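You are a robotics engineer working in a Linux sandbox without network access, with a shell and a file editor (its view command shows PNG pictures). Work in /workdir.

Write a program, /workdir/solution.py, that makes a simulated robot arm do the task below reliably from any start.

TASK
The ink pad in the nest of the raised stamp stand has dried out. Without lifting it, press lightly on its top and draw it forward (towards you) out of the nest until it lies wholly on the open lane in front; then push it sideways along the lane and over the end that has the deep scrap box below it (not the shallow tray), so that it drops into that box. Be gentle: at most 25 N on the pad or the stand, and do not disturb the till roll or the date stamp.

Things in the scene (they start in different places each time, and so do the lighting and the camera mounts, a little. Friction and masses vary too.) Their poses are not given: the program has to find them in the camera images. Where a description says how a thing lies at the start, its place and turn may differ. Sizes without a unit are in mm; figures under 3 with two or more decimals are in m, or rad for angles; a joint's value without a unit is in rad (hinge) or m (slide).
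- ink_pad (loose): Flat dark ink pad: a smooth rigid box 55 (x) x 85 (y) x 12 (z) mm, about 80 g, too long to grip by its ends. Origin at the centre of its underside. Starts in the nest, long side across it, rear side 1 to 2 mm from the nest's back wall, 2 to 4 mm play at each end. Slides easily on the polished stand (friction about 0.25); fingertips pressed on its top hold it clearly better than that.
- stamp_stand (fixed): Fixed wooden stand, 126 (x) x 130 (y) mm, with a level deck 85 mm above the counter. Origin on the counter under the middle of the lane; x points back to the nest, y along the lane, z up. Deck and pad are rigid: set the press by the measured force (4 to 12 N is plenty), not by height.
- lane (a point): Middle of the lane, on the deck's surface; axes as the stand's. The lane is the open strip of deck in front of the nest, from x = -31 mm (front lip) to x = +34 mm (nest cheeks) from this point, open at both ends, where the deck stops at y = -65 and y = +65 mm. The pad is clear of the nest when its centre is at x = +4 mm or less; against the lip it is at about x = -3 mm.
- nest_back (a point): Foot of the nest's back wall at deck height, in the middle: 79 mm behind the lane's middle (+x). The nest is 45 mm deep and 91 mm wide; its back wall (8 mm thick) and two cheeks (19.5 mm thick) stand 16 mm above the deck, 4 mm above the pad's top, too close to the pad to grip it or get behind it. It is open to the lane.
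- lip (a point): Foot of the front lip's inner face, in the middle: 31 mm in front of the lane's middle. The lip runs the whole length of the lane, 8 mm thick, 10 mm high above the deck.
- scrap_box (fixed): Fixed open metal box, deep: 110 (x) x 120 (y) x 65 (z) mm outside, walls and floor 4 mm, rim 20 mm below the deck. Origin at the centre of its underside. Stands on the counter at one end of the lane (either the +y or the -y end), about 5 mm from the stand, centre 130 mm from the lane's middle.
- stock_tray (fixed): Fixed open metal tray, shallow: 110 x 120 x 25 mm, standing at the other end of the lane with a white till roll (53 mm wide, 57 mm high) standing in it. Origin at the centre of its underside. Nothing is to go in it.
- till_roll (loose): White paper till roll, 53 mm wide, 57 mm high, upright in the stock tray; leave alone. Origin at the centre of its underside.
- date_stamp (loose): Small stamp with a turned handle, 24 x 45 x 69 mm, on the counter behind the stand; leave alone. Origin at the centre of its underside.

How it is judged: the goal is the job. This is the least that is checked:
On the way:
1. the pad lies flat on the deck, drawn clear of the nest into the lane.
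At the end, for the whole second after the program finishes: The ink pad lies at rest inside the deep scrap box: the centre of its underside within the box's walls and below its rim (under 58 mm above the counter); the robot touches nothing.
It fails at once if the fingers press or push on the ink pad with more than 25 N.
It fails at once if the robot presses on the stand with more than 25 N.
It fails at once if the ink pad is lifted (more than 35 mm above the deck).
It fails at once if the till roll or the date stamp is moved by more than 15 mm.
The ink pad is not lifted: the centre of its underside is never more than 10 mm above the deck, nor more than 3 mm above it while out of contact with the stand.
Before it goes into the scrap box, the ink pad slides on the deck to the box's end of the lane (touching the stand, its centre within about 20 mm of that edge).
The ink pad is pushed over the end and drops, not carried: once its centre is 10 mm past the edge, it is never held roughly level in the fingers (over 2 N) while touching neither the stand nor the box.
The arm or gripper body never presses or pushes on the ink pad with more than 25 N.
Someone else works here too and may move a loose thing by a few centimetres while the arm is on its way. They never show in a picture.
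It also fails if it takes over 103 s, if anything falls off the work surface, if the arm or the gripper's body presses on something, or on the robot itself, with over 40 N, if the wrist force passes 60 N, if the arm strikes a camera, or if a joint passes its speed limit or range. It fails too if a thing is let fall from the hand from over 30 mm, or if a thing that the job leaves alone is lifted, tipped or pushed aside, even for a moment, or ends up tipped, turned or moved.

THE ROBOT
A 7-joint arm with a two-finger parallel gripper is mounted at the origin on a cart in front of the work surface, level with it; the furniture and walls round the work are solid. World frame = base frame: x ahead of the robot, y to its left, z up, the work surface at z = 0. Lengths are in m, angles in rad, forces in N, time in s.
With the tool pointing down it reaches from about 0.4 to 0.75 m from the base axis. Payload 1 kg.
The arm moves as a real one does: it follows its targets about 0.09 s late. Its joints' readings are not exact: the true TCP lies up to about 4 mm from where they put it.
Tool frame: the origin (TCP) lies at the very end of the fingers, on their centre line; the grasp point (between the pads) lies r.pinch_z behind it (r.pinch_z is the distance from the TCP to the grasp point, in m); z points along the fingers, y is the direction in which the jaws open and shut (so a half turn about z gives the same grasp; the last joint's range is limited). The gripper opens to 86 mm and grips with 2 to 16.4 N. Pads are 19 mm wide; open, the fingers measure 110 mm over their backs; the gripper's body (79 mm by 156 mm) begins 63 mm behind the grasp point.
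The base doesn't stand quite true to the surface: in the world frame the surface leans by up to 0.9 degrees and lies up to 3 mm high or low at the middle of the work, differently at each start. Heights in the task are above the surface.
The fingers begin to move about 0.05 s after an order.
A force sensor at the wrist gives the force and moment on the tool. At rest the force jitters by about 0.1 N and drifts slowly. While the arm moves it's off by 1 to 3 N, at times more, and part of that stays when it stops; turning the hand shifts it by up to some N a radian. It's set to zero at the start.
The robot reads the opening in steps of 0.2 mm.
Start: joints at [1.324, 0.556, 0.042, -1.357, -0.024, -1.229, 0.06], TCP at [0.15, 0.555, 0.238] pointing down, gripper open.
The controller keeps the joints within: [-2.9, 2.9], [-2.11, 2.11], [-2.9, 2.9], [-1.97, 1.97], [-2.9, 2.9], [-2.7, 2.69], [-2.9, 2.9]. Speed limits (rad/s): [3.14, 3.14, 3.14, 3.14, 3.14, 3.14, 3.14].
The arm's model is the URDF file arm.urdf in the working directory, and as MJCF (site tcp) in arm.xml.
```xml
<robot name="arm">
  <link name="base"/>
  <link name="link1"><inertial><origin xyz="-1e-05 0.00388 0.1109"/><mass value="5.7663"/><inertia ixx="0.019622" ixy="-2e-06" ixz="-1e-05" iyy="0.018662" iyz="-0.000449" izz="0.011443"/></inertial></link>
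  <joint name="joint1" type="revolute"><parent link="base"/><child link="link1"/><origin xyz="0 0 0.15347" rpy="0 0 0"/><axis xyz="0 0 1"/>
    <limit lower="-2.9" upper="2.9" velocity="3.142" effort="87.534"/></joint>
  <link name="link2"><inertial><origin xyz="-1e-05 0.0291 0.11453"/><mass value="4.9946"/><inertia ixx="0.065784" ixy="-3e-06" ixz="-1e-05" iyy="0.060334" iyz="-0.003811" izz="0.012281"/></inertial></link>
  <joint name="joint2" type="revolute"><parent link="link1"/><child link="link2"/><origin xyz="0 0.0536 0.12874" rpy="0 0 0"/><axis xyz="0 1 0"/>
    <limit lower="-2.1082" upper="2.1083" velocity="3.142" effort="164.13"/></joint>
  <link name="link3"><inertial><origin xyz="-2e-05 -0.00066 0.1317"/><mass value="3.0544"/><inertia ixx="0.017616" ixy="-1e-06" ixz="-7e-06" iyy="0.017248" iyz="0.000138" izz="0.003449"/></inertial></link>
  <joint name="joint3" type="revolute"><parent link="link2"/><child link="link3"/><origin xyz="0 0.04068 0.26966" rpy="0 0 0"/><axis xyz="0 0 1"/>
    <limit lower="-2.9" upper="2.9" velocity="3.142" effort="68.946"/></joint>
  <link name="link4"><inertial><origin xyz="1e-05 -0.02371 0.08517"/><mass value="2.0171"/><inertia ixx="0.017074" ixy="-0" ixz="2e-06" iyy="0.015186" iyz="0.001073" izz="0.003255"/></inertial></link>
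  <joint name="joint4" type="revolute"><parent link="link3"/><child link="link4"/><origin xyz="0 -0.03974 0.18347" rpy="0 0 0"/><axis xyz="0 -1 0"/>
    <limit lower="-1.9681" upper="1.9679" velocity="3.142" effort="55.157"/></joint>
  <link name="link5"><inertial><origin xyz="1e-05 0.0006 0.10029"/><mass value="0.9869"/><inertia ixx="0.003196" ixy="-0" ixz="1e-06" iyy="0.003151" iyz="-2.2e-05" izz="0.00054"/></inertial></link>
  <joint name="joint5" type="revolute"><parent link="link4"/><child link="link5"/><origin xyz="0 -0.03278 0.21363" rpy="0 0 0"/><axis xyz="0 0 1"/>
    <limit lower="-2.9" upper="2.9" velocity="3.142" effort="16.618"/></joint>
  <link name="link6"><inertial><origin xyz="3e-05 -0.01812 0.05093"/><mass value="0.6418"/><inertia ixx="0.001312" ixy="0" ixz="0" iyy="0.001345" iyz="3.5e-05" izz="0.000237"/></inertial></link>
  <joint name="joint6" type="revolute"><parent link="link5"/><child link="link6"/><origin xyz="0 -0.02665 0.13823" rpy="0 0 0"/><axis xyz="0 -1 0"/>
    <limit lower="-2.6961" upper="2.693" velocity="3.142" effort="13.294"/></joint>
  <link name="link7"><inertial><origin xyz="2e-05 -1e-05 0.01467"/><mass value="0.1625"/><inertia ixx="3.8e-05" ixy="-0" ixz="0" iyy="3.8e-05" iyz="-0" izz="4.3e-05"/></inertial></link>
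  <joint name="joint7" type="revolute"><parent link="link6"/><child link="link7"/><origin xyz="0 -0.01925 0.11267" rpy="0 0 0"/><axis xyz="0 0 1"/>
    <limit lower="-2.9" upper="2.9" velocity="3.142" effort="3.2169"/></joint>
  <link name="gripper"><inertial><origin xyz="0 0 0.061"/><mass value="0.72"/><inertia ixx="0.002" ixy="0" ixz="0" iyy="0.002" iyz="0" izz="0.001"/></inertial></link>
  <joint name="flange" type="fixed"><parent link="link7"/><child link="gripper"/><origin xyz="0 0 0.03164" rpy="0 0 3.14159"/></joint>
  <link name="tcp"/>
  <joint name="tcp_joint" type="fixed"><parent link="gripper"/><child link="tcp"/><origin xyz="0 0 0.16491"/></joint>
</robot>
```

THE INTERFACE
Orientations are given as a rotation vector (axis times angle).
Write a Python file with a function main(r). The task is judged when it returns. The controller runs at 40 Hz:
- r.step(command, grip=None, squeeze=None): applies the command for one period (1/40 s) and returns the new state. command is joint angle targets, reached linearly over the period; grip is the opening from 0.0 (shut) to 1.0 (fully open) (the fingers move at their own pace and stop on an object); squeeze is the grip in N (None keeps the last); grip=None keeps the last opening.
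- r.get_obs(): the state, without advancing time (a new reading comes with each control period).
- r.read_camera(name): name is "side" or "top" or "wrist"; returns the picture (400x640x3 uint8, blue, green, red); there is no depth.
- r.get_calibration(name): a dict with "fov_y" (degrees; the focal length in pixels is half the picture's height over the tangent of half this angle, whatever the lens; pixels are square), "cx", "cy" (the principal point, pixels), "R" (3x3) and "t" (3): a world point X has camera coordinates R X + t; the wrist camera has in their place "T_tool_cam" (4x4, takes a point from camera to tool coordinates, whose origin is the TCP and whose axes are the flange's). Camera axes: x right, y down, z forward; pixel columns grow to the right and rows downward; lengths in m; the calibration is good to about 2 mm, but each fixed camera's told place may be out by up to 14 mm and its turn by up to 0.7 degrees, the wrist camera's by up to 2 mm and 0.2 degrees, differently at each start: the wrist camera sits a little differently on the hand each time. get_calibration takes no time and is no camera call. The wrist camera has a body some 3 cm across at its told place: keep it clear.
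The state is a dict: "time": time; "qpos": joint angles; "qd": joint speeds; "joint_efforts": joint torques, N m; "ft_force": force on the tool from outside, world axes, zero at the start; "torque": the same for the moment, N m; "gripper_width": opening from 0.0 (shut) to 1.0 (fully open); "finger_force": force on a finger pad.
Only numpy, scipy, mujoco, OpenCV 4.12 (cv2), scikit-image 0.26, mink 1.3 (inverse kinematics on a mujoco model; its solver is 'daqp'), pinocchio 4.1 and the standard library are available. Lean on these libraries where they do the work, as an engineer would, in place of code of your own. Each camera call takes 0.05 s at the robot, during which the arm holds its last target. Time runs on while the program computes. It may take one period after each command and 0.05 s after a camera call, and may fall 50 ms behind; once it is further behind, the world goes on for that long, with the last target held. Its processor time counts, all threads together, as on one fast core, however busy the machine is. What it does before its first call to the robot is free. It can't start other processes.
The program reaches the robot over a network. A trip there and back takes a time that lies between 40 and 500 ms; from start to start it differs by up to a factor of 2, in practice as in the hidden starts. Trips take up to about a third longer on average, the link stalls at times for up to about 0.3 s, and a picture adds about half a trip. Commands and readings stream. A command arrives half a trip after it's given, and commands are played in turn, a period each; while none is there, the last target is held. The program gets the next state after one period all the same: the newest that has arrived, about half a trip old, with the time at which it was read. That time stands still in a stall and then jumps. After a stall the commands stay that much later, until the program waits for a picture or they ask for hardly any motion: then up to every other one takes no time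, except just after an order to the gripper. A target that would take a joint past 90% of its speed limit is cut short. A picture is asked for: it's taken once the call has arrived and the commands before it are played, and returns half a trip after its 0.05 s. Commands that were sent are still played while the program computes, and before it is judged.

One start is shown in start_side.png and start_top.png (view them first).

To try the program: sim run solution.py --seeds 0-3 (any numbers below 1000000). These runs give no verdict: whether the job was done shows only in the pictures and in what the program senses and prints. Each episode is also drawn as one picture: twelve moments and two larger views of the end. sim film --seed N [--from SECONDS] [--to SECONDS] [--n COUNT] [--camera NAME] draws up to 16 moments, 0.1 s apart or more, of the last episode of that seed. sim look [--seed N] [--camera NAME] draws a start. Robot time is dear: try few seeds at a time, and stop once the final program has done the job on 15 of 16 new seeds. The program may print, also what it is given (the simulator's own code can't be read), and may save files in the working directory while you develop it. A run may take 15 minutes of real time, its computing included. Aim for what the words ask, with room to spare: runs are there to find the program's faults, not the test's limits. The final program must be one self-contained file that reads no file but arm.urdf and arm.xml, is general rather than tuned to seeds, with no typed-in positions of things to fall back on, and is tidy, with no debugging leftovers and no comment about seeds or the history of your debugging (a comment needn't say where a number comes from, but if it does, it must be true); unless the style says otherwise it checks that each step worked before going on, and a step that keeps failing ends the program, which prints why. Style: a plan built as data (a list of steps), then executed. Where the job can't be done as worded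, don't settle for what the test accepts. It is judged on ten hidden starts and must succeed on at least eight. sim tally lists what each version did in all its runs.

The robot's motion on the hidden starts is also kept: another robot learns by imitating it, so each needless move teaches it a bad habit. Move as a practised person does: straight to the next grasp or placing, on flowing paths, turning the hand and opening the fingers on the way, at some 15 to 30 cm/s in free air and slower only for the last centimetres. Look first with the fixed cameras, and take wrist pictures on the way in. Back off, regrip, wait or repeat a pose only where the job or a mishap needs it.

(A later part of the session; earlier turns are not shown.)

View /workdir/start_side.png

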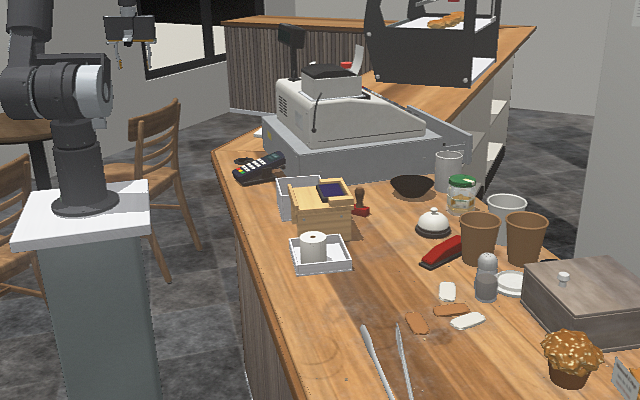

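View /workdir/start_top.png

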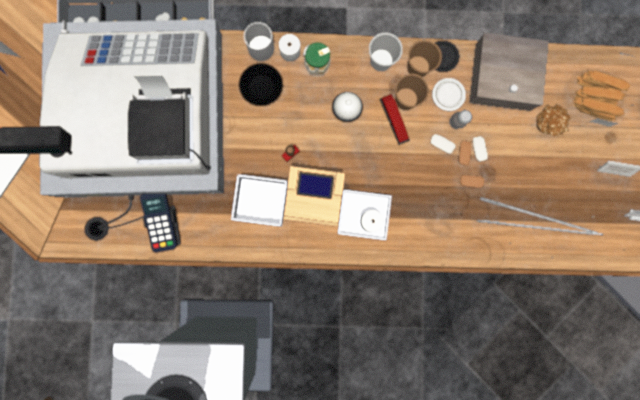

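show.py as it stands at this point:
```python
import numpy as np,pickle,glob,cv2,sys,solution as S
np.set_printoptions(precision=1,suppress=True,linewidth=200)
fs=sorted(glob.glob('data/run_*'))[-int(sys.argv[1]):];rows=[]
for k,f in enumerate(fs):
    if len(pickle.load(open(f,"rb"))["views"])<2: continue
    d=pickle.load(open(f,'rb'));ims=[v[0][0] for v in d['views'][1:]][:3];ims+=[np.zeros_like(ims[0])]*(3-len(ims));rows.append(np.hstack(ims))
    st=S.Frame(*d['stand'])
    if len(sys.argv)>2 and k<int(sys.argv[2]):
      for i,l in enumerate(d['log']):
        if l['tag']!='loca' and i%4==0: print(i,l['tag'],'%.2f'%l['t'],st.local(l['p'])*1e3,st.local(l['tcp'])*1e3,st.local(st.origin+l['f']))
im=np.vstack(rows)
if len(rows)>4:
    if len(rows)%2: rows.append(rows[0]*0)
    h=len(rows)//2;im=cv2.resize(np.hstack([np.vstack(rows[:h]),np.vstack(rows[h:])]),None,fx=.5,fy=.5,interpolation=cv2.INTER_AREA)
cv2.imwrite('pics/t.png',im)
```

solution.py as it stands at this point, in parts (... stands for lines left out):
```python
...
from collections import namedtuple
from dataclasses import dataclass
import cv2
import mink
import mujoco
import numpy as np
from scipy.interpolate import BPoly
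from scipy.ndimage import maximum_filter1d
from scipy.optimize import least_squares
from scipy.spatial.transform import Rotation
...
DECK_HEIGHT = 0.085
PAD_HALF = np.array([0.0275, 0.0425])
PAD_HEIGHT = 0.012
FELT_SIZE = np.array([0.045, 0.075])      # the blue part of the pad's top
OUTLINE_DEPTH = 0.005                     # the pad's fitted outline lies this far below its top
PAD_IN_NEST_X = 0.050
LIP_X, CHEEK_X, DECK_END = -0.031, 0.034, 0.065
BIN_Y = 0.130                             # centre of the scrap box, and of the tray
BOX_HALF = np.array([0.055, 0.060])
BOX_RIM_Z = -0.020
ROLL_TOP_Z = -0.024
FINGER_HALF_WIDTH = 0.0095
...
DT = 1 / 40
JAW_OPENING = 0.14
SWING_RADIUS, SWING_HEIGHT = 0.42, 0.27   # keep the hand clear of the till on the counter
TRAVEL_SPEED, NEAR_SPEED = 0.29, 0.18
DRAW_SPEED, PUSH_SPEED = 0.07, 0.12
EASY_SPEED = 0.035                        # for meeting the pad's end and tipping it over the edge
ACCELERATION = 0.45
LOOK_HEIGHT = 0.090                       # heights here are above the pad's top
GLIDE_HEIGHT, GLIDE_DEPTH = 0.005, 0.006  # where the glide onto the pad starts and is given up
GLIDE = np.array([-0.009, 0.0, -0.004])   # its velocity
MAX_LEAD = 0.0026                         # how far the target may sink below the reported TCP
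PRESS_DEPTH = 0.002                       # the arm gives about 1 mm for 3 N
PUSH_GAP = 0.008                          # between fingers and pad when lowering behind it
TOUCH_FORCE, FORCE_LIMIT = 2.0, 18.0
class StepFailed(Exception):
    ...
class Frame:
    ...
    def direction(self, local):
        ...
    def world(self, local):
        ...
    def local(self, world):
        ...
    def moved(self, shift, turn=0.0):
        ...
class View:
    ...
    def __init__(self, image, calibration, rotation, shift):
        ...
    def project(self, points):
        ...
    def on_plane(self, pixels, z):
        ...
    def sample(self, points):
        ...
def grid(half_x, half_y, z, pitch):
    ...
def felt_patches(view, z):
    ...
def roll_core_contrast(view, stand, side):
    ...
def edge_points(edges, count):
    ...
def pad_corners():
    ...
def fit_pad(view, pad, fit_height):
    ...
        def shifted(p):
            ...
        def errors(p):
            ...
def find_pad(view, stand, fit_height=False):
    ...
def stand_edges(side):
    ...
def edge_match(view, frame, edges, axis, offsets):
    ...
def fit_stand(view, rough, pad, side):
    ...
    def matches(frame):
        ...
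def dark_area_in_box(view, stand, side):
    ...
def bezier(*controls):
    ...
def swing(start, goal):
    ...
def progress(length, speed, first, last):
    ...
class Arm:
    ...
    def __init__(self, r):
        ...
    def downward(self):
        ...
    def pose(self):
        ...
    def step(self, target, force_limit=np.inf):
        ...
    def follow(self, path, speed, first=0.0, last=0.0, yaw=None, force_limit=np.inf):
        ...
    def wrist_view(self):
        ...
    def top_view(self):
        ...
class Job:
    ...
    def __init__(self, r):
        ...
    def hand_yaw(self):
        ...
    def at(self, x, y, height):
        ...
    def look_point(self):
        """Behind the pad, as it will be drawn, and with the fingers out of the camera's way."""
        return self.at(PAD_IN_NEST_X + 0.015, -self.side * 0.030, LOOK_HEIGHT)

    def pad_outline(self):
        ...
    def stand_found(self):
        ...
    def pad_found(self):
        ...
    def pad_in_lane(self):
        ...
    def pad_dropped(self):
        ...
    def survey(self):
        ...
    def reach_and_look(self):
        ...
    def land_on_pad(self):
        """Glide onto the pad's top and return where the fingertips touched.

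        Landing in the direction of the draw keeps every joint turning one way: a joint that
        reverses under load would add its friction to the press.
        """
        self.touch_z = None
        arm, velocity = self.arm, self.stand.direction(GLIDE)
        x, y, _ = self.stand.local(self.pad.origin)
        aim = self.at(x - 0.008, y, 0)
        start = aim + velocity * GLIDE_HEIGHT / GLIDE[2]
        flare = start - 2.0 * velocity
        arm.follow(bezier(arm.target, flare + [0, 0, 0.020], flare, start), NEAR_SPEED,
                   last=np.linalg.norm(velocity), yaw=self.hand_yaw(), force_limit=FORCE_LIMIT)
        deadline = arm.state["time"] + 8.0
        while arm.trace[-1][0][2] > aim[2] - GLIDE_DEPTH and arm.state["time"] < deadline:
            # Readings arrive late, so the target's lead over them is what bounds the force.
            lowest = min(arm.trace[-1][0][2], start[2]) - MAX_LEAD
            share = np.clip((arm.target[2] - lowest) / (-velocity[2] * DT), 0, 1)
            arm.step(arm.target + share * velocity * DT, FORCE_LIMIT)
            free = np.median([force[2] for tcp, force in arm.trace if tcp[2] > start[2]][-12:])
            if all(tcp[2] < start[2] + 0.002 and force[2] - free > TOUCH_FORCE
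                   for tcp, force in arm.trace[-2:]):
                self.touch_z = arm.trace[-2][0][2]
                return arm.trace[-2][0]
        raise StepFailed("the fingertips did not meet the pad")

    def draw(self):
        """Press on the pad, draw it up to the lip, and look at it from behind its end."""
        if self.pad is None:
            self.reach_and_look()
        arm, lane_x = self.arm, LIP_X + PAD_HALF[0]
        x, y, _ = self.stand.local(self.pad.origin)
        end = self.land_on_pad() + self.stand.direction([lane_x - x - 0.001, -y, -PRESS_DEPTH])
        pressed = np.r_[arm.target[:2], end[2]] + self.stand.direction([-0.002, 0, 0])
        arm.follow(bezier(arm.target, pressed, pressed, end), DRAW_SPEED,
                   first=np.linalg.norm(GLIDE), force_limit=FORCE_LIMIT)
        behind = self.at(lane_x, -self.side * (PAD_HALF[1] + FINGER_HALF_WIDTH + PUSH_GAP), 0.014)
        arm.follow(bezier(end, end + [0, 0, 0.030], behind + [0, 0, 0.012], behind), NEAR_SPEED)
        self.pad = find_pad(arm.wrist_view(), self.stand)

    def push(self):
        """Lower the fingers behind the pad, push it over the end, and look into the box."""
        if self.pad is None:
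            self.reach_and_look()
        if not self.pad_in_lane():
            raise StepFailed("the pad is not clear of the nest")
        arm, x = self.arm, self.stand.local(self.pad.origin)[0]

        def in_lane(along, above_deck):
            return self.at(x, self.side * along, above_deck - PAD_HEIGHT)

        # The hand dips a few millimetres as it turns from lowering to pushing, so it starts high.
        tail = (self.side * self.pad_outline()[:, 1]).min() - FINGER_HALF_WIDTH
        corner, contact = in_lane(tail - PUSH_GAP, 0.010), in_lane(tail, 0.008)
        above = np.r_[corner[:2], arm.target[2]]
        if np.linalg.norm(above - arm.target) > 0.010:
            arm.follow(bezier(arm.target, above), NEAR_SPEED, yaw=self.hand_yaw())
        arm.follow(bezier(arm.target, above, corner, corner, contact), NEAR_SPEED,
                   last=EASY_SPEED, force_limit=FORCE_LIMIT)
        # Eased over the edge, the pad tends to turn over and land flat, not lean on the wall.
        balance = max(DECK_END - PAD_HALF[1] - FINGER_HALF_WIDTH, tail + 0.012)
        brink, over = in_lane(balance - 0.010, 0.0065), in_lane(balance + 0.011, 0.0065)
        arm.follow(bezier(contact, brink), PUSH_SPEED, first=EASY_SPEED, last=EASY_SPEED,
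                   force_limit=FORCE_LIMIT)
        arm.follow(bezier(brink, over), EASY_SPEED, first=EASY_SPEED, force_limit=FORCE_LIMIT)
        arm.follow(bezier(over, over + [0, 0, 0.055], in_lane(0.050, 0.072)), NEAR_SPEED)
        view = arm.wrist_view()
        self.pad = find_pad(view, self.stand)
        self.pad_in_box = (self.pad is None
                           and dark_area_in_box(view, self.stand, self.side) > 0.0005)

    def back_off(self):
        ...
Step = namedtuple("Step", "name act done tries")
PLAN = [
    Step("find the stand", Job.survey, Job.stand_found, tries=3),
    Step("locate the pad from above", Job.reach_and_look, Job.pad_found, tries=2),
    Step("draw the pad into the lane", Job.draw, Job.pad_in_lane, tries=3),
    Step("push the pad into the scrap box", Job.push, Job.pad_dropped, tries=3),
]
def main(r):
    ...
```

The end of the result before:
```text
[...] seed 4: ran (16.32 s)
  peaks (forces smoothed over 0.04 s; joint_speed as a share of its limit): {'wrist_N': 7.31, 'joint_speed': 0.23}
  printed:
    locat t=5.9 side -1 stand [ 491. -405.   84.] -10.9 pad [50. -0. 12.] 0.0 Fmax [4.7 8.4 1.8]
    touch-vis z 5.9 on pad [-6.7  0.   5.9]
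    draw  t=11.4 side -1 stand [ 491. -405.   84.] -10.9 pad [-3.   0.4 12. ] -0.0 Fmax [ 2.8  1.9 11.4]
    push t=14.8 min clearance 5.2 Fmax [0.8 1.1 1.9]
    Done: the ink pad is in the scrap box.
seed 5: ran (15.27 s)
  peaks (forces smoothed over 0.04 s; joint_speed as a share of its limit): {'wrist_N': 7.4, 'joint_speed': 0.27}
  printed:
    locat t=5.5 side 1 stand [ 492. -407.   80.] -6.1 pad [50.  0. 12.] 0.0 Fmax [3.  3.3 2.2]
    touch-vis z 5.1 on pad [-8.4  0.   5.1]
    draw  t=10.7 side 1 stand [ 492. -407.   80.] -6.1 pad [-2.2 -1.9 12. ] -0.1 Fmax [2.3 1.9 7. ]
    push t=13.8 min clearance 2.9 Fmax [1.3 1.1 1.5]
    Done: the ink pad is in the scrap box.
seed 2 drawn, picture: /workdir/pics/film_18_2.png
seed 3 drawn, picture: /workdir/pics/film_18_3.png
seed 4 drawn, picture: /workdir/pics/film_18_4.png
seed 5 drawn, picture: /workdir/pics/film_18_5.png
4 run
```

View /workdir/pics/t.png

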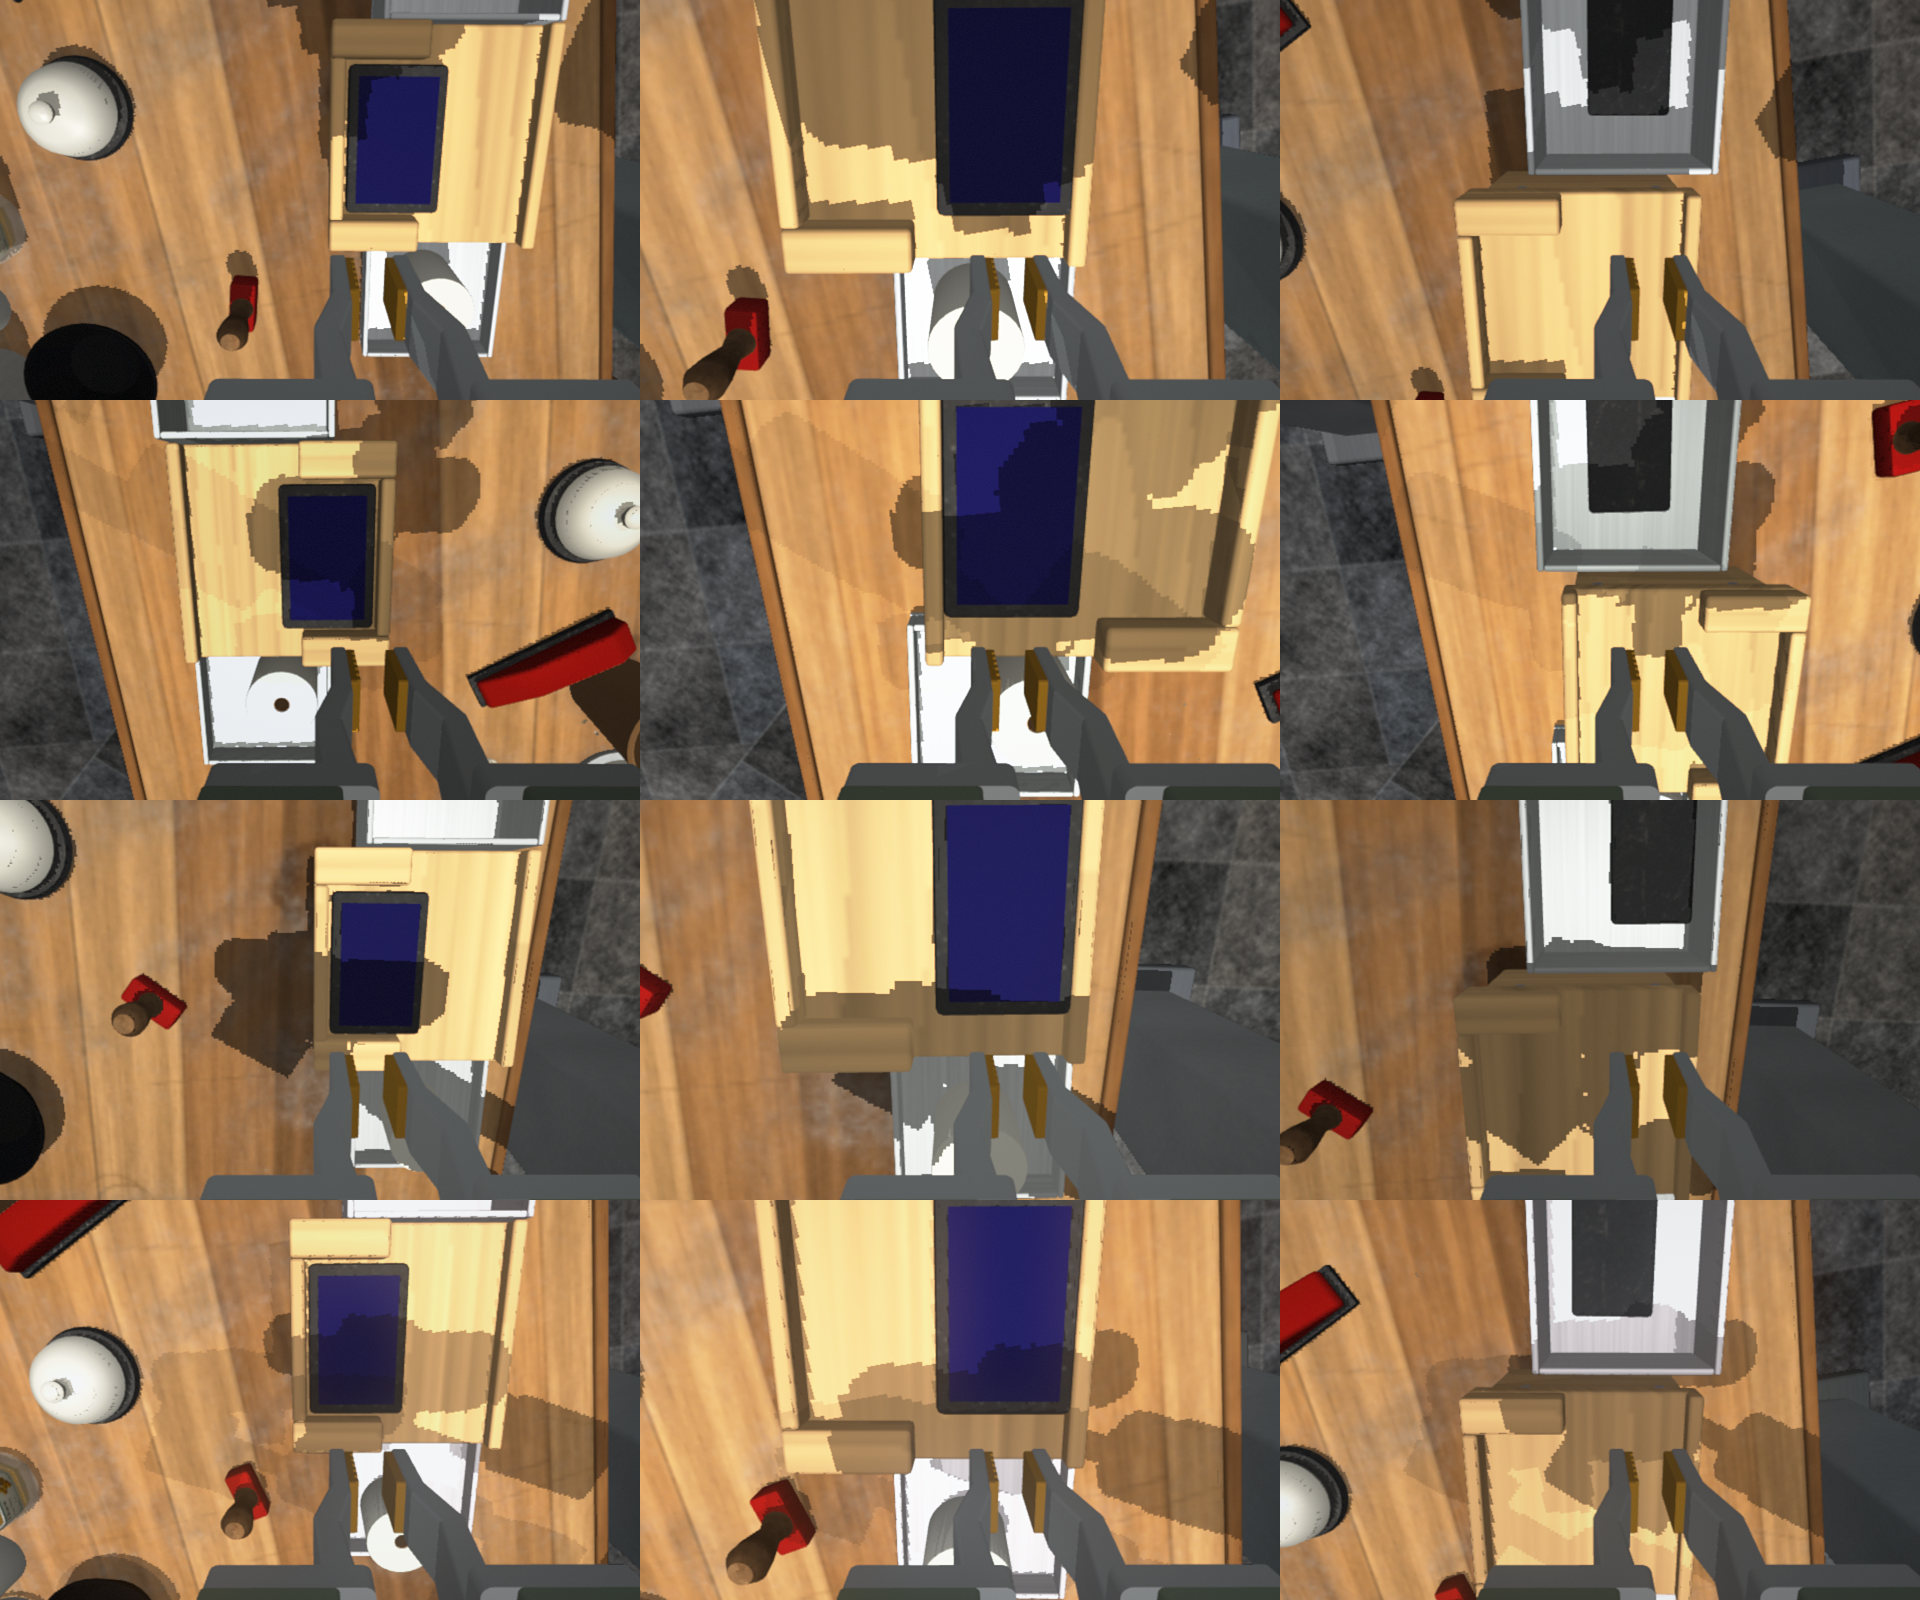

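```bash
cd /workdir; sed -i 's/-self.side \* 0.030, LOOK_HEIGHT/-self.side * 0.025, LOOK_HEIGHT/' solution.py
python show.py 1 1 | awk 'NR%2'
python - <<'E'
s=open('solution.py').read()
s=s.replace("[lane_x - x - 0.001, -y","[lane_x - x - 0.001 + (SAB1.pop() if SAB1 else 0), -y")
s=s.replace("        brink, over =","        balance -= SAB2.pop() if SAB2 else 0\n        brink, over =")
open('sab.py','w').write(s+"\nSAB1=[.025];SAB2=[.022]\n"+open('hook.py').read())
E
sim run sab.py --seeds 6-7; python show.py 2
```

View /workdir/pics/t.png

```text
176 land 5.95 [ 53.2  37.  107.5] [ 53.6  37.9 108. ] [-0.1  0.1 -0.1]
184 land 6.15 [56.1 31.1 98.1] [ 53.3  37.4 107.5] [ 0.1  0.2 -0.2]
192 land 6.37 [63.5 15.3 70.5] [ 53.1  37.1 107.5] [-0.2 -0.   0.1]
200 land 6.57 [66.1  2.2 38.2] [ 53.2  37.1 107.6] [-0.3  0.3  0.1]
208 land 6.76 [54.9  0.  22.8] [ 56.2  32.7 100.8] [-0.3  0.8  0.3]
216 land 6.95 [52.3  0.  21.6] [62.1 17.3 73.4] [0.5 0.7 0.8]
224 land 7.17 [50.5  0.  20.8] [67.5  2.4 40.2] [ 0.4 -0.2 -0.2]
232 land 7.36 [48.7  0.  20. ] [57.4 -1.3 19.9] [ 0.5 -0.5 -0.4]
240 land 7.56 [46.9  0.  19.2] [53.6  0.2 19.5] [ 0.1  0.2 -0. ]
248 land 7.77 [45.1  0.  18.4] [51.4  0.2 20.4] [ 0.2 -0.1  0.1]
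256 land 7.96 [43.3  0.  17.6] [49.4  0.2 20.1] [-0.1  0.4 -0. ]
264 land 8.16 [41.7  0.  16.9] [47.5  0.2 19.3] [ 0.3 -0.1 -0.1]
272 land 8.37 [39.9  0.  16.1] [45.6  0.2 18.5] [0.  0.2 0. ]
280 land 8.57 [38.4  0.  15.4] [44.1  0.2 18. ] [ 0.1 -0.1  0.1]
288 land 8.77 [38.2  0.  15.3] [43.1  0.  17.9] [0.8 0.2 2.2]
296 draw 8.96 [28.4  0.  15.9] [41.7 -0.5 17.9] [1.6 0.4 4.8]
304 draw 9.15 [14.6  0.  15.9] [40.8 -0.7 17.9] [1.8 0.7 6.8]
312 draw 9.37 [ 0.7  0.  15.9] [40.5 -0.8 17.9] [2.  0.5 7.2]
320 draw 9.57 [-10.9   0.   15.9] [31.3 -0.9 18. ] [ 1.6 -0.1  6.4]
328 draw 9.77 [-11.2   0.2  18.8] [17.1 -1.2 18.1] [1.6 0.1 5.9]
336 draw 9.95 [-9.3 15.1 35.9] [ 4.2 -1.3 18.1] [ 1.4 -0.5  4.6]
344 draw 10.15 [-5.  48.1 39.2] [-8.2 -1.3 18.2] [0.7 0.1 4.8]
352 draw 10.37 [-3.5 60.  32.3] [-11.9  -0.8  18.3] [ 0.6 -0.4  0.3]
360 push 11.39 [-3.5 60.  31.9] [-3.2 60.8 33.2] [ 0.1  0.2 -0.3]
368 push 11.59 [-3.1 60.  21.7] [-3.7 60.3 32.2] [ 0.2 -0.2 -0.1]
376 push 11.79 [-3.  51.5 13.9] [-4.  59.9 31.9] [ 0.3 -0.5  0. ]
384 push 11.98 [-3.  33.6 13.4] [-3.6 60.3 31.8] [ 0.2 -0.3  0. ]
392 push 12.17 [-3.   9.8 12.8] [-1.2 59.6 25.5] [ 0.4 -0.3  1.1]
400 push 12.39 [-3.  -3.9 12.4] [-6.3 52.6 11.2] [-0.4 -0.7 -0.2]
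408 push 12.59 [ -3.  -10.7  12.4] [-2.7 36.3 12.9] [ 0.6  0.9 -0.1]
416 push 12.78 [ -3.  -17.6  12.4] [-3.2 12.8 12.3] [0.3 0.1 0. ]
424 push 12.99 [ -3.  -23.9  12.4] [-3.6 -3.6 11.8] [ 0.3 -0.2 -0. ]
432 push 13.17 [ -3.  -24.   16.8] [-2.6 -8.2 12.4] [ 0.3 -0.  -0.2]
440 push 13.38 [ -3.  -26.6  42.9] [ -2.5 -15.6  12.4] [-0.2  0.5  0. ]
448 push 13.59 [ -3.  -40.4  71.7] [ -2.8 -23.5  12.3] [ 0.1 -0.3 -0.1]
456 push 13.78 [ -3.  -49.9  77.9] [ -3.3 -23.3  12.8] [ 0.3 -0.1 -0.3]
seed 6: ran (23.92 s)
  peaks (forces smoothed over 0.04 s; joint_speed as a share of its limit): {'wrist_N': 7.85, 'joint_speed': 0.24}
  printed:
    locat t=5.4 side 1 stand [ 458. -414.   86.] -3.6 pad [50. -0. 12.] 0.0 Fmax [1.5 1.7 2. ]
    touch-vis z 3.4 on pad [-12.3  -0.2   3.4]
    draw  t=10.5 side 1 stand [ 458. -414.   86.] -3.6 pad [22.7 -2.3 12. ] -0.7 Fmax [2.4 1.4 6.5]
    touch-vis z 3.7 on pad [-11.9  -0.4   3.7]
    draw  t=15.7 side 1 stand [ 458. -414.   86.] -3.6 pad [-1.2 -1.1 12. ] -0.0 Fmax [2.4 1.4 7.2]
    push t=18.8 min clearance 2.9 Fmax [1.4 1.5 1.4]
    push  t=18.8 side 1 stand [ 458. -414.   86.] -3.6 pad [-0.2 54.7 12. ] -0.5 Fmax [1.4 1.5 1.4]
    push t=22.5 min clearance 2.4 Fmax [1.1 1.2 2.1]
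    Done: the ink pad is in the scrap box.
seed 7: ran (24.36 s)
  peaks (forces smoothed over 0.04 s; joint_speed as a share of its limit): {'wrist_N': 7.54, 'joint_speed': 0.25}
  printed:
    locat t=5.5 side -1 stand [ 495. -392.   83.] -7.5 pad [50.  0. 12.] 0.0 Fmax [3.3 4.1 2. ]
    touch-vis z 4.7 on pad [-10.1  -0.4   4.7]
    draw  t=10.6 side -1 stand [ 495. -392.   83.] -7.5 pad [20.5  0.3 12. ] 0.2 Fmax [2.2 1.6 6.5]
    touch-vis z 4.4 on pad [-10.7  -0.4   4.4]
    draw  t=16.0 side -1 stand [ 495. -392.   83.] -7.5 pad [-2.8 -1.4 12. ] 0.3 Fmax [2.5 1.8 6.2]
    push t=19.1 min clearance 4.9 Fmax [1.3 1.7 2. ]
    push  t=19.1 side -1 stand [ 495. -392.   83.] -7.5 pad [ -1.2 -54.   12. ] 0.4 Fmax [1.3 1.7 2. ]
    push t=22.9 min clearance 5.6 Fmax [1.2 1.7 1.5]
    Done: the ink pad is in the scrap box.
seed 6 drawn, picture: /workdir/pics/film_20_6.png
seed 7 drawn, picture: /workdir/pics/film_20_7.png
2 run
```

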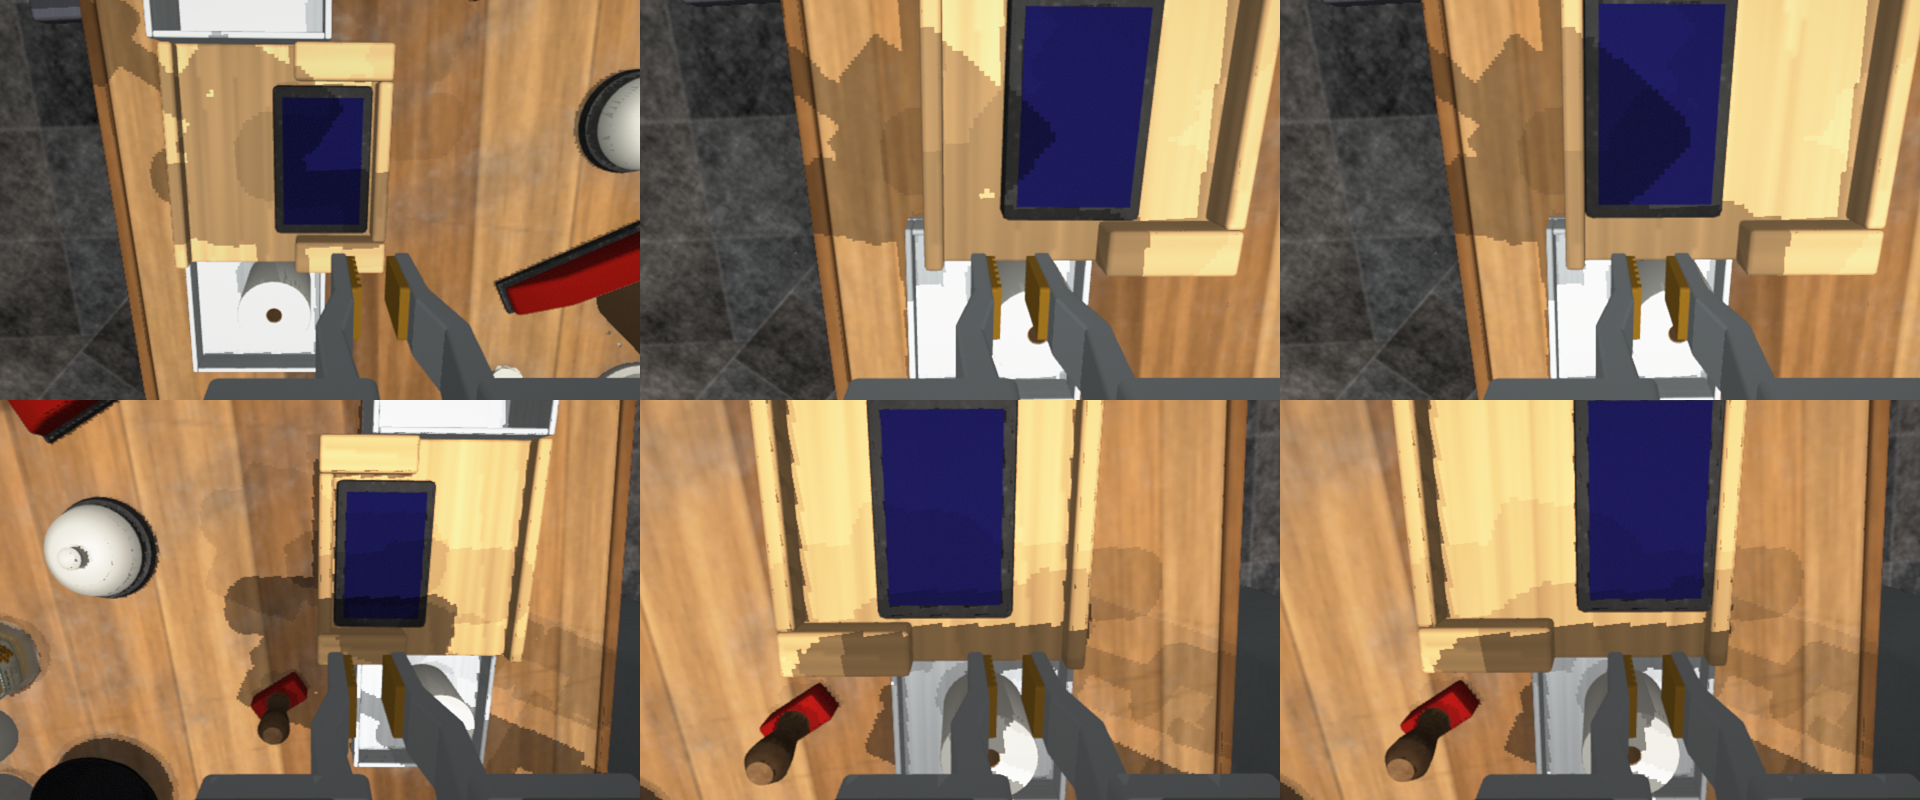

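```bash
cd /workdir; python - <<'E'
s=open('solution.py').read()
s=s.replace("aim = self.at(x - 0.008","aim = self.at(x - 0.006")
s=s.replace('"""Behind the pad, as it will be drawn, and with the fingers out of the camera\'s way."""','"""Over the back of the nest, offset so that the fingers do not hide the pad."""')
open('solution.py','w').write(s)
E
sed -n 1,345p solution.py; sim run solution.py --seeds 100-107
```

```text
"""Draw the dried-out ink pad out of its nest and push it off the lane into the scrap box.

The hand points down throughout, jaws nearly shut and lying across the lane, with the wrist
camera on the scrap box's side. Lengths are in m, angles in rad, forces in N.
"""
from collections import namedtuple
from dataclasses import dataclass

import cv2
import mink
import mujoco
import numpy as np
from scipy.interpolate import BPoly
from scipy.ndimage import maximum_filter1d
from scipy.optimize import least_squares
from scipy.spatial.transform import Rotation

# Sizes of the things. Places are in the stand's axes, from the middle of the lane.
DECK_HEIGHT = 0.085
PAD_HALF = np.array([0.0275, 0.0425])
PAD_HEIGHT = 0.012
FELT_SIZE = np.array([0.045, 0.075])      # the blue part of the pad's top
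OUTLINE_DEPTH = 0.005                     # the pad's fitted outline lies this far below its top
PAD_IN_NEST_X = 0.050
LIP_X, CHEEK_X, DECK_END = -0.031, 0.034, 0.065
BIN_Y = 0.130                             # centre of the scrap box, and of the tray
BOX_HALF = np.array([0.055, 0.060])
BOX_RIM_Z = -0.020
ROLL_TOP_Z = -0.024
FINGER_HALF_WIDTH = 0.0095

# Motion.
DT = 1 / 40
JAW_OPENING = 0.14
SWING_RADIUS, SWING_HEIGHT = 0.42, 0.27   # keep the hand clear of the till on the counter
TRAVEL_SPEED, NEAR_SPEED = 0.29, 0.18
DRAW_SPEED, PUSH_SPEED = 0.07, 0.12
EASY_SPEED = 0.035                        # for meeting the pad's end and tipping it over the edge
ACCELERATION = 0.45
LOOK_HEIGHT = 0.090                       # heights here are above the pad's top
GLIDE_HEIGHT, GLIDE_DEPTH = 0.005, 0.006  # where the glide onto the pad starts and is given up
GLIDE = np.array([-0.009, 0.0, -0.004])   # its velocity
MAX_LEAD = 0.0026                         # how far the target may sink below the reported TCP
PRESS_DEPTH = 0.002                       # the arm gives about 1 mm for 3 N
PUSH_GAP = 0.008                          # between fingers and pad when lowering behind it
TOUCH_FORCE, FORCE_LIMIT = 2.0, 18.0


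class StepFailed(Exception):
    """A step did not work; the message says why."""


@dataclass
class Frame:
    """A level frame in the world."""
    origin: np.ndarray
    yaw: float

    def direction(self, local):
        c, s = np.cos(self.yaw), np.sin(self.yaw)
        return np.asarray(local) @ np.array([[c, s, 0], [-s, c, 0], [0, 0, 1]])

    def world(self, local):
        return self.origin + self.direction(local)

    def local(self, world):
        return (np.asarray(world) - self.origin) @ self.direction(np.eye(3)).T

    def moved(self, shift, turn=0.0):
        return Frame(self.world(shift), self.yaw + turn)


# ---------------------------------------------------------------- seeing

class View:
    """A picture and the camera that took it (camera coordinates = rotation @ world + shift)."""

    def __init__(self, image, calibration, rotation, shift):
        self.image = cv2.GaussianBlur(image.astype(np.float32), (0, 0), 0.8)
        self.focal = image.shape[0] / 2 / np.tan(np.radians(calibration["fov_y"]) / 2)
        self.centre = np.array([calibration["cx"], calibration["cy"]])
        self.rotation, self.shift = np.asarray(rotation), np.asarray(shift)
        self.position = -self.rotation.T @ self.shift

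    def project(self, points):
        camera = points @ self.rotation.T + self.shift
        return self.centre + self.focal * camera[..., :2] / camera[..., 2:]

    def on_plane(self, pixels, z):
        rays = np.c_[(pixels - self.centre) / self.focal, np.ones(len(pixels))] @ self.rotation
        return self.position + rays * (z - self.position[2]) / rays[:, 2:]

    def sample(self, points):
        """Blue, green and red at an array of world points; NaN outside the picture."""
        pixels = self.project(points).astype(np.float32).reshape(len(points), -1, 2)
        colours = cv2.remap(self.image, pixels, None, cv2.INTER_LINEAR, borderValue=[np.nan] * 3)
        return colours.reshape(points.shape)


def grid(half_x, half_y, z, pitch):
    x, y = np.meshgrid(np.arange(-half_x, half_x, pitch), np.arange(-half_y, half_y, pitch))
    return np.stack([x, y, np.full_like(x, z)], axis=-1)


def felt_patches(view, z):
    """Rough frames of the blue patches at height z that could be the pad's felt, best first."""
    blue, green = view.image[..., 0], view.image[..., 1]
    blueness = (blue - green) / (blue + green + 10)
    count, labels, stats, _ = cv2.connectedComponentsWithStats((blueness > 0.1).astype(np.uint8))
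    pixel_area = ((view.position[2] - z) / view.focal) ** 2
    found = []
    for label in range(1, count):
        if not 0.4 < stats[label, cv2.CC_STAT_AREA] * pixel_area / FELT_SIZE.prod() < 2:
            continue
        patch = labels == label
        points = view.on_plane(np.argwhere(patch)[:, ::-1], z)[:, :2]
        centre, size, angle = cv2.minAreaRect(points.astype(np.float32))
        yaw = np.radians(angle if size[0] < size[1] else angle + 90)
        misfit = np.abs(np.sort(size) - FELT_SIZE).max()
        if misfit < 0.02:
            frame = Frame(np.r_[centre, z], (yaw + np.pi / 2) % np.pi - np.pi / 2)
            found.append((blueness[patch].mean() - 10 * misfit, frame))
    return [frame for _, frame in sorted(found, key=lambda item: -item[0])]


def roll_core_contrast(view, stand, side):
    """Contrast of the darkest dot on a light ground at one end of the lane: the roll's core."""
    centres = grid(0.036, 0.040, ROLL_TOP_Z, 0.002) + [0, side * BIN_Y, 0]
    angles = np.linspace(0, 2 * np.pi, 12, endpoint=False)
    ring = 0.014 * np.c_[np.cos(angles), np.sin(angles), np.zeros(12)]
    middle = view.sample(stand.world(centres))[..., 0]
    around = view.sample(stand.world(centres[..., None, :] + ring))[..., 0].min(axis=-1)
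    return np.nan_to_num((around - middle) / (around + 40)).max()


def edge_points(edges, count):
    """Points and level normals along straight edges, each given by its two ends."""
    ends = np.asarray(edges, float)
    along = ends[:, 1] - ends[:, 0]
    points = ends[:, :1] + np.linspace(0.1, 0.9, count)[:, None] * along[:, None]
    normals = np.cross(along, [0, 0, 1]) / np.linalg.norm(along, axis=1, keepdims=True)
    return points.reshape(-1, 3), np.repeat(normals, count, axis=0)


def pad_corners():
    return np.c_[PAD_HALF * [[1, -1], [1, 1], [-1, 1], [-1, -1]], np.zeros(4)]


def fit_pad(view, pad, fit_height):
    """Refine the frame of the pad's top against its dark outline on the wood."""
    corners = pad_corners()
    points, normals = edge_points(np.stack([corners, np.roll(corners, -1, axis=0)], axis=1), 20)
    # Where the camera sees a side of the pad, the outline is that side's lower edge.
    points[np.sum((pad.local(view.position) - points) * normals, axis=1) > 0, 2] = -PAD_HEIGHT
    for reach in (0.008, 0.003, 0.002):
        offsets = np.arange(-reach, reach, 0.00025)
        lines = points[:, None] + offsets[:, None] * normals[:, None]
        rise = np.gradient(np.sqrt(view.sample(pad.world(lines))[..., 2]), axis=1)
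        rise = np.nan_to_num(rise, nan=0.0)
        seen = rise.max(axis=1) > 0.15
        if seen.sum() < 30:
            return None
        pixels = view.project(pad.world(lines[np.arange(len(lines)), rise.argmax(axis=1)]))[seen]
        across = (view.project(pad.world(points + 0.001 * normals))
                  - view.project(pad.world(points)))[seen]
        across /= np.linalg.norm(across, axis=1, keepdims=True)

        def shifted(p):
            return pad.moved([p[0], p[1], p[2] * fit_height], p[3])

        def errors(p):
            return np.sum((view.project(shifted(p).world(points[seen])) - pixels) * across, axis=1)

        fit = least_squares(errors, np.zeros(4), loss="cauchy", f_scale=0.7, x_scale=0.001,
                            max_nfev=12)
        pad = shifted(fit.x)
    return pad if np.sum(np.abs(fit.fun) < 1.5) >= 36 else None


def find_pad(view, stand, fit_height=False):
    """The frame of the pad's top, or None if no pad is seen lying on the deck."""
    z = stand.origin[2] + PAD_HEIGHT
    for patch in felt_patches(view, z):
        pad = fit_pad(view, patch, fit_height)
        if pad is not None and abs(pad.origin[2] - z) < 0.02:
            return pad
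    return None


def stand_edges(side):
    """The stand's and the box's clearest edges: those that fix x, and those that fix y."""
    front, back, wall, lip = LIP_X - 0.008, 0.087, 0.016, 0.010
    end, rim, far = side * DECK_END, side * (BIN_Y - BOX_HALF[1]), side * (BIN_Y - 0.030)
    lengthwise = [[(x, -DECK_END, z), (x, DECK_END, z)]
                  for x, z in ((front, lip), (LIP_X, 0), (back, wall))]
    lengthwise += [[(x, rim, BOX_RIM_Z), (x, far, BOX_RIM_Z)] for x in (-BOX_HALF[0], BOX_HALF[0])]
    crosswise = [[(LIP_X, y, 0), (CHEEK_X, y, 0)] for y in (end, -end)]
    crosswise += [[(CHEEK_X, y, wall), (back, y, wall)] for y in (end, -end)]
    crosswise += [[(-BOX_HALF[0], rim, BOX_RIM_Z), (BOX_HALF[0], rim, BOX_RIM_Z)]]
    return lengthwise, crosswise


def edge_match(view, frame, edges, axis, offsets):
    """How well the edges match the picture (0 to 1) when shifted by each offset along an axis."""
    points, _ = edge_points(edges, 14)
    lines = points[:, None] + offsets[:, None] * np.eye(3)[axis]
    colour = np.log(view.sample(frame.world(lines)) + 10)
    change = np.nan_to_num(np.gradient(colour, axis=1)).reshape(len(edges), 14, -1, 3)
    strength = np.linalg.norm(np.median(change, axis=1), axis=-1)
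    return maximum_filter1d(strength / (strength + 0.08), 3).mean(axis=0)


def fit_stand(view, rough, pad, side):
    """The stand's frame: from the pad if that is still in the nest, else from the stand's edges."""
    edges = stand_edges(side)
    offsets = np.arange(-45, 46) * 0.001
    near = np.abs(offsets) < 0.0025

    def matches(frame):
        return [edge_match(view, frame, edges[axis], axis, offsets) for axis in (0, 1)]

    nested = pad.moved([-PAD_IN_NEST_X, 0, -PAD_HEIGHT])
    rough = Frame(np.r_[rough.origin[:2], nested.origin[2]], rough.yaw)
    fits = []
    for turn in np.radians([-2, 0, 2]):
        frame = rough.moved(np.zeros(3), turn)
        for _ in range(2):
            match = matches(frame)
            frame = frame.moved([offsets[match[0].argmax()], offsets[match[1].argmax()], 0])
        fits.append((np.max(match, axis=1), frame))
    best, frame = max(fits, key=lambda fit: fit[0].sum())
    return nested if matches(nested)[0][near].max() > 0.7 * best[0] else frame


def dark_area_in_box(view, stand, side):
    """Area of the scrap box's light floor that is covered by something dark."""
    pitch = 0.002
    floor = grid(*(BOX_HALF - 0.004), 0.010 - DECK_HEIGHT, pitch) + [0, side * BIN_Y, 0]
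    green = view.sample(stand.world(floor))[..., 1]
    green = green[np.isfinite(green)]
    return np.sum(green < 0.35 * np.percentile(green, 90)) * pitch ** 2


# ---------------------------------------------------------------- moving

def bezier(*controls):
    return BPoly(np.array(controls)[:, None], [0, 1])(np.linspace(0, 1, 80))


def swing(start, goal):
    """A path round the base, drawn in and raised where it passes straight ahead."""
    ends = np.array([start, goal])
    first, last = np.arctan2(ends[:, 1], ends[:, 0])
    bearing = np.linspace(first, last, 200)
    end = (bearing * first < 0).astype(int)
    weight = (bearing / np.array([first, last])[end]) ** 2
    radius = SWING_RADIUS + weight * (np.hypot(ends[end, 0], ends[end, 1]) - SWING_RADIUS)
    height = SWING_HEIGHT + weight * (ends[end, 2] - SWING_HEIGHT)
    return np.c_[radius * np.cos(bearing), radius * np.sin(bearing), height]


def progress(length, speed, first, last):
    """Share of a path covered after each period, with smooth changes of speed at its ends."""
    peak = min(speed, np.sqrt(ACCELERATION * length + (first ** 2 + last ** 2) / 2))
    rise, fall = (max(peak - v, 1e-6) / ACCELERATION for v in (first, last))
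    cruise = max(length - rise * (peak + first) / 2 - fall * (peak + last) / 2, 0) / peak
    total = rise + cruise + fall
    count = int(np.ceil(total / DT))
    t = (np.arange(count) + 0.5) * total / count
    speeds = (peak - (peak - first) * np.cos(np.pi / 2 * np.minimum(t / rise, 1)) ** 2
              - (peak - last) * np.cos(np.pi / 2 * np.minimum((total - t) / fall, 1)) ** 2)
    return np.cumsum(speeds) / speeds.sum()


class Arm:
    """Cartesian control of the downward-pointing hand."""

    def __init__(self, r):
        self.r = r
        model = mujoco.MjModel.from_xml_path("arm.xml")
        self.commanded, self.reported = mink.Configuration(model), mink.Configuration(model)
        self.limits = [mink.ConfigurationLimit(model)]
        self.hand_task = mink.FrameTask("tcp", "site", position_cost=1.0, orientation_cost=0.5)
        self.elbow_task = mink.PostureTask(model, cost=[0, 0, 0.02, 0, 0, 0, 0])
        self.state = r.get_obs()
        self.commanded.update(self.state["qpos"])
        self.elbow_task.set_target(self.state["qpos"])
        pose = self.pose()
        self.target = pose[:3, 3]
        self.yaw = np.arctan2(pose[1, 0], pose[0, 0])
        self.tilt = (self.downward().inv() * Rotation.from_matrix(pose[:3, :3])).as_rotvec()
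        self.force_zero = self.state["ft_force"]
        self.trace = []                   # (TCP, force) as reported since the last picture

    def downward(self):
        return Rotation.from_euler("ZX", [self.yaw, np.pi])

    def pose(self):
        self.reported.update(self.state["qpos"])
        return self.reported.get_transform_frame_to_world("tcp", "site").as_matrix()

    def step(self, target, force_limit=np.inf):
        self.target = target
        turn = mink.SO3.from_matrix((self.downward() * Rotation.from_rotvec(self.tilt)).as_matrix())
        self.hand_task.set_target(mink.SE3.from_rotation_and_translation(turn, target))
        for _ in range(2):
            change = mink.solve_ik(self.commanded, [self.hand_task, self.elbow_task], 1.0, "daqp",
                                   damping=1e-6, limits=self.limits)
            self.commanded.integrate_inplace(change, 1.0)
        self.state = self.r.step(self.commanded.q, grip=JAW_OPENING)
        self.trace.append((self.pose()[:3, 3], self.state["ft_force"] - self.force_zero))
        lasting = min(np.linalg.norm(force) for _, force in self.trace[-3:])
        if lasting > force_limit:
            raise StepFailed(f"the hand met {lasting:.0f} N")

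    def follow(self, path, speed, first=0.0, last=0.0, yaw=None, force_limit=np.inf):
        """Move along a path, entering it at speed `first` and leaving it at speed `last`."""
        distance = np.r_[0, np.cumsum(np.linalg.norm(np.diff(path, axis=0), axis=1))]
        start_yaw, start_tilt = self.yaw, self.tilt
        for share in progress(distance[-1], speed, first, last):
            if yaw is not None:
                self.yaw = start_yaw + share * (yaw - start_yaw)
            self.tilt = (1 - share) * start_tilt
            self.step(np.array([np.interp(share * distance[-1], distance, axis)
                                for axis in path.T]), force_limit)

    def wrist_view(self):
        for _ in range(4):                # the arm follows its targets about 0.1 s late
            self.step(self.target)
        image = self.r.read_camera("wrist")
        self.state = self.r.get_obs()
        self.force_zero, self.trace = self.state["ft_force"], []
        calibration = self.r.get_calibration("wrist")
        to_camera = np.linalg.inv(self.pose() @ calibration["T_tool_cam"])
        return View(image, calibration, to_camera[:3, :3], to_camera[:3, 3])

    def top_view(self):
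        calibration = self.r.get_calibration("top")
        return View(self.r.read_camera("top"), calibration, calibration["R"], calibration["t"])


# ---------------------------------------------------------------- the job

class Job:
    """The steps of the job, and what is known of the scene."""
seed 100: ran (25.02 s)
  peaks (forces smoothed over 0.04 s; joint_speed as a share of its limit): {'wrist_N': 1.38, 'joint_speed': 0.26}
  printed:
    Stopped: could not draw the pad into the lane: the fingertips did not meet the pad.
seed 101: ran (14.95 s)
  peaks (forces smoothed over 0.04 s; joint_speed as a share of its limit): {'wrist_N': 7.79, 'joint_speed': 0.22}
  printed:
    Done: the ink pad is in the scrap box.
seed 102: ran (14.31 s)
  peaks (forces smoothed over 0.04 s; joint_speed as a share of its limit): {'wrist_N': 5.94, 'joint_speed': 0.22}
  printed:
    Done: the ink pad is in the scrap box.
seed 103: ran (14.37 s)
  peaks (forces smoothed over 0.04 s; joint_speed as a share of its limit): {'wrist_N': 7.33, 'joint_speed': 0.26}
  printed:
    Done: the ink pad is in the scrap box.
seed 104: ran (15.12 s)
  peaks (forces smoothed over 0.04 s; joint_speed as a share of its limit): {'wrist_N': 7.35, 'joint_speed': 0.23}
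  printed:
    Done: the ink pad is in the scrap box.
seed 105: ran (15.93 s)
  peaks (forces smoothed over 0.04 s; joint_speed as a share of its limit): {'wrist_N': 8.07, 'joint_speed': 0.22}
  printed:
    Done: the ink pad is in the scrap box.
seed 106: ran (15.93 s)
  peaks (forces smoothed over 0.04 s; joint_speed as a share of its limit): {'wrist_N': 7.26, 'joint_speed': 0.24}
  printed:
    Done: the ink pad is in the scrap box.
seed 107: ran (15.9 s)
  peaks (forces smoothed over 0.04 s; joint_speed as a share of its limit): {'wrist_N': 7.88, 'joint_speed': 0.23}
  printed:
    Done: the ink pad is in the scrap box.
seed 100 drawn, picture: /workdir/pics/film_28_100.png
seed 101 drawn, picture: /workdir/pics/film_28_101.png
seed 102 drawn, picture: /workdir/pics/film_28_102.png
seed 103 drawn, picture: /workdir/pics/film_28_103.png
seed 104 drawn, picture: /workdir/pics/film_28_104.png
seed 105 drawn, picture: /workdir/pics/film_28_105.png
seed 106 drawn, picture: /workdir/pics/film_28_106.png
seed 107 drawn, picture: /workdir/pics/film_28_107.png
8 run
```

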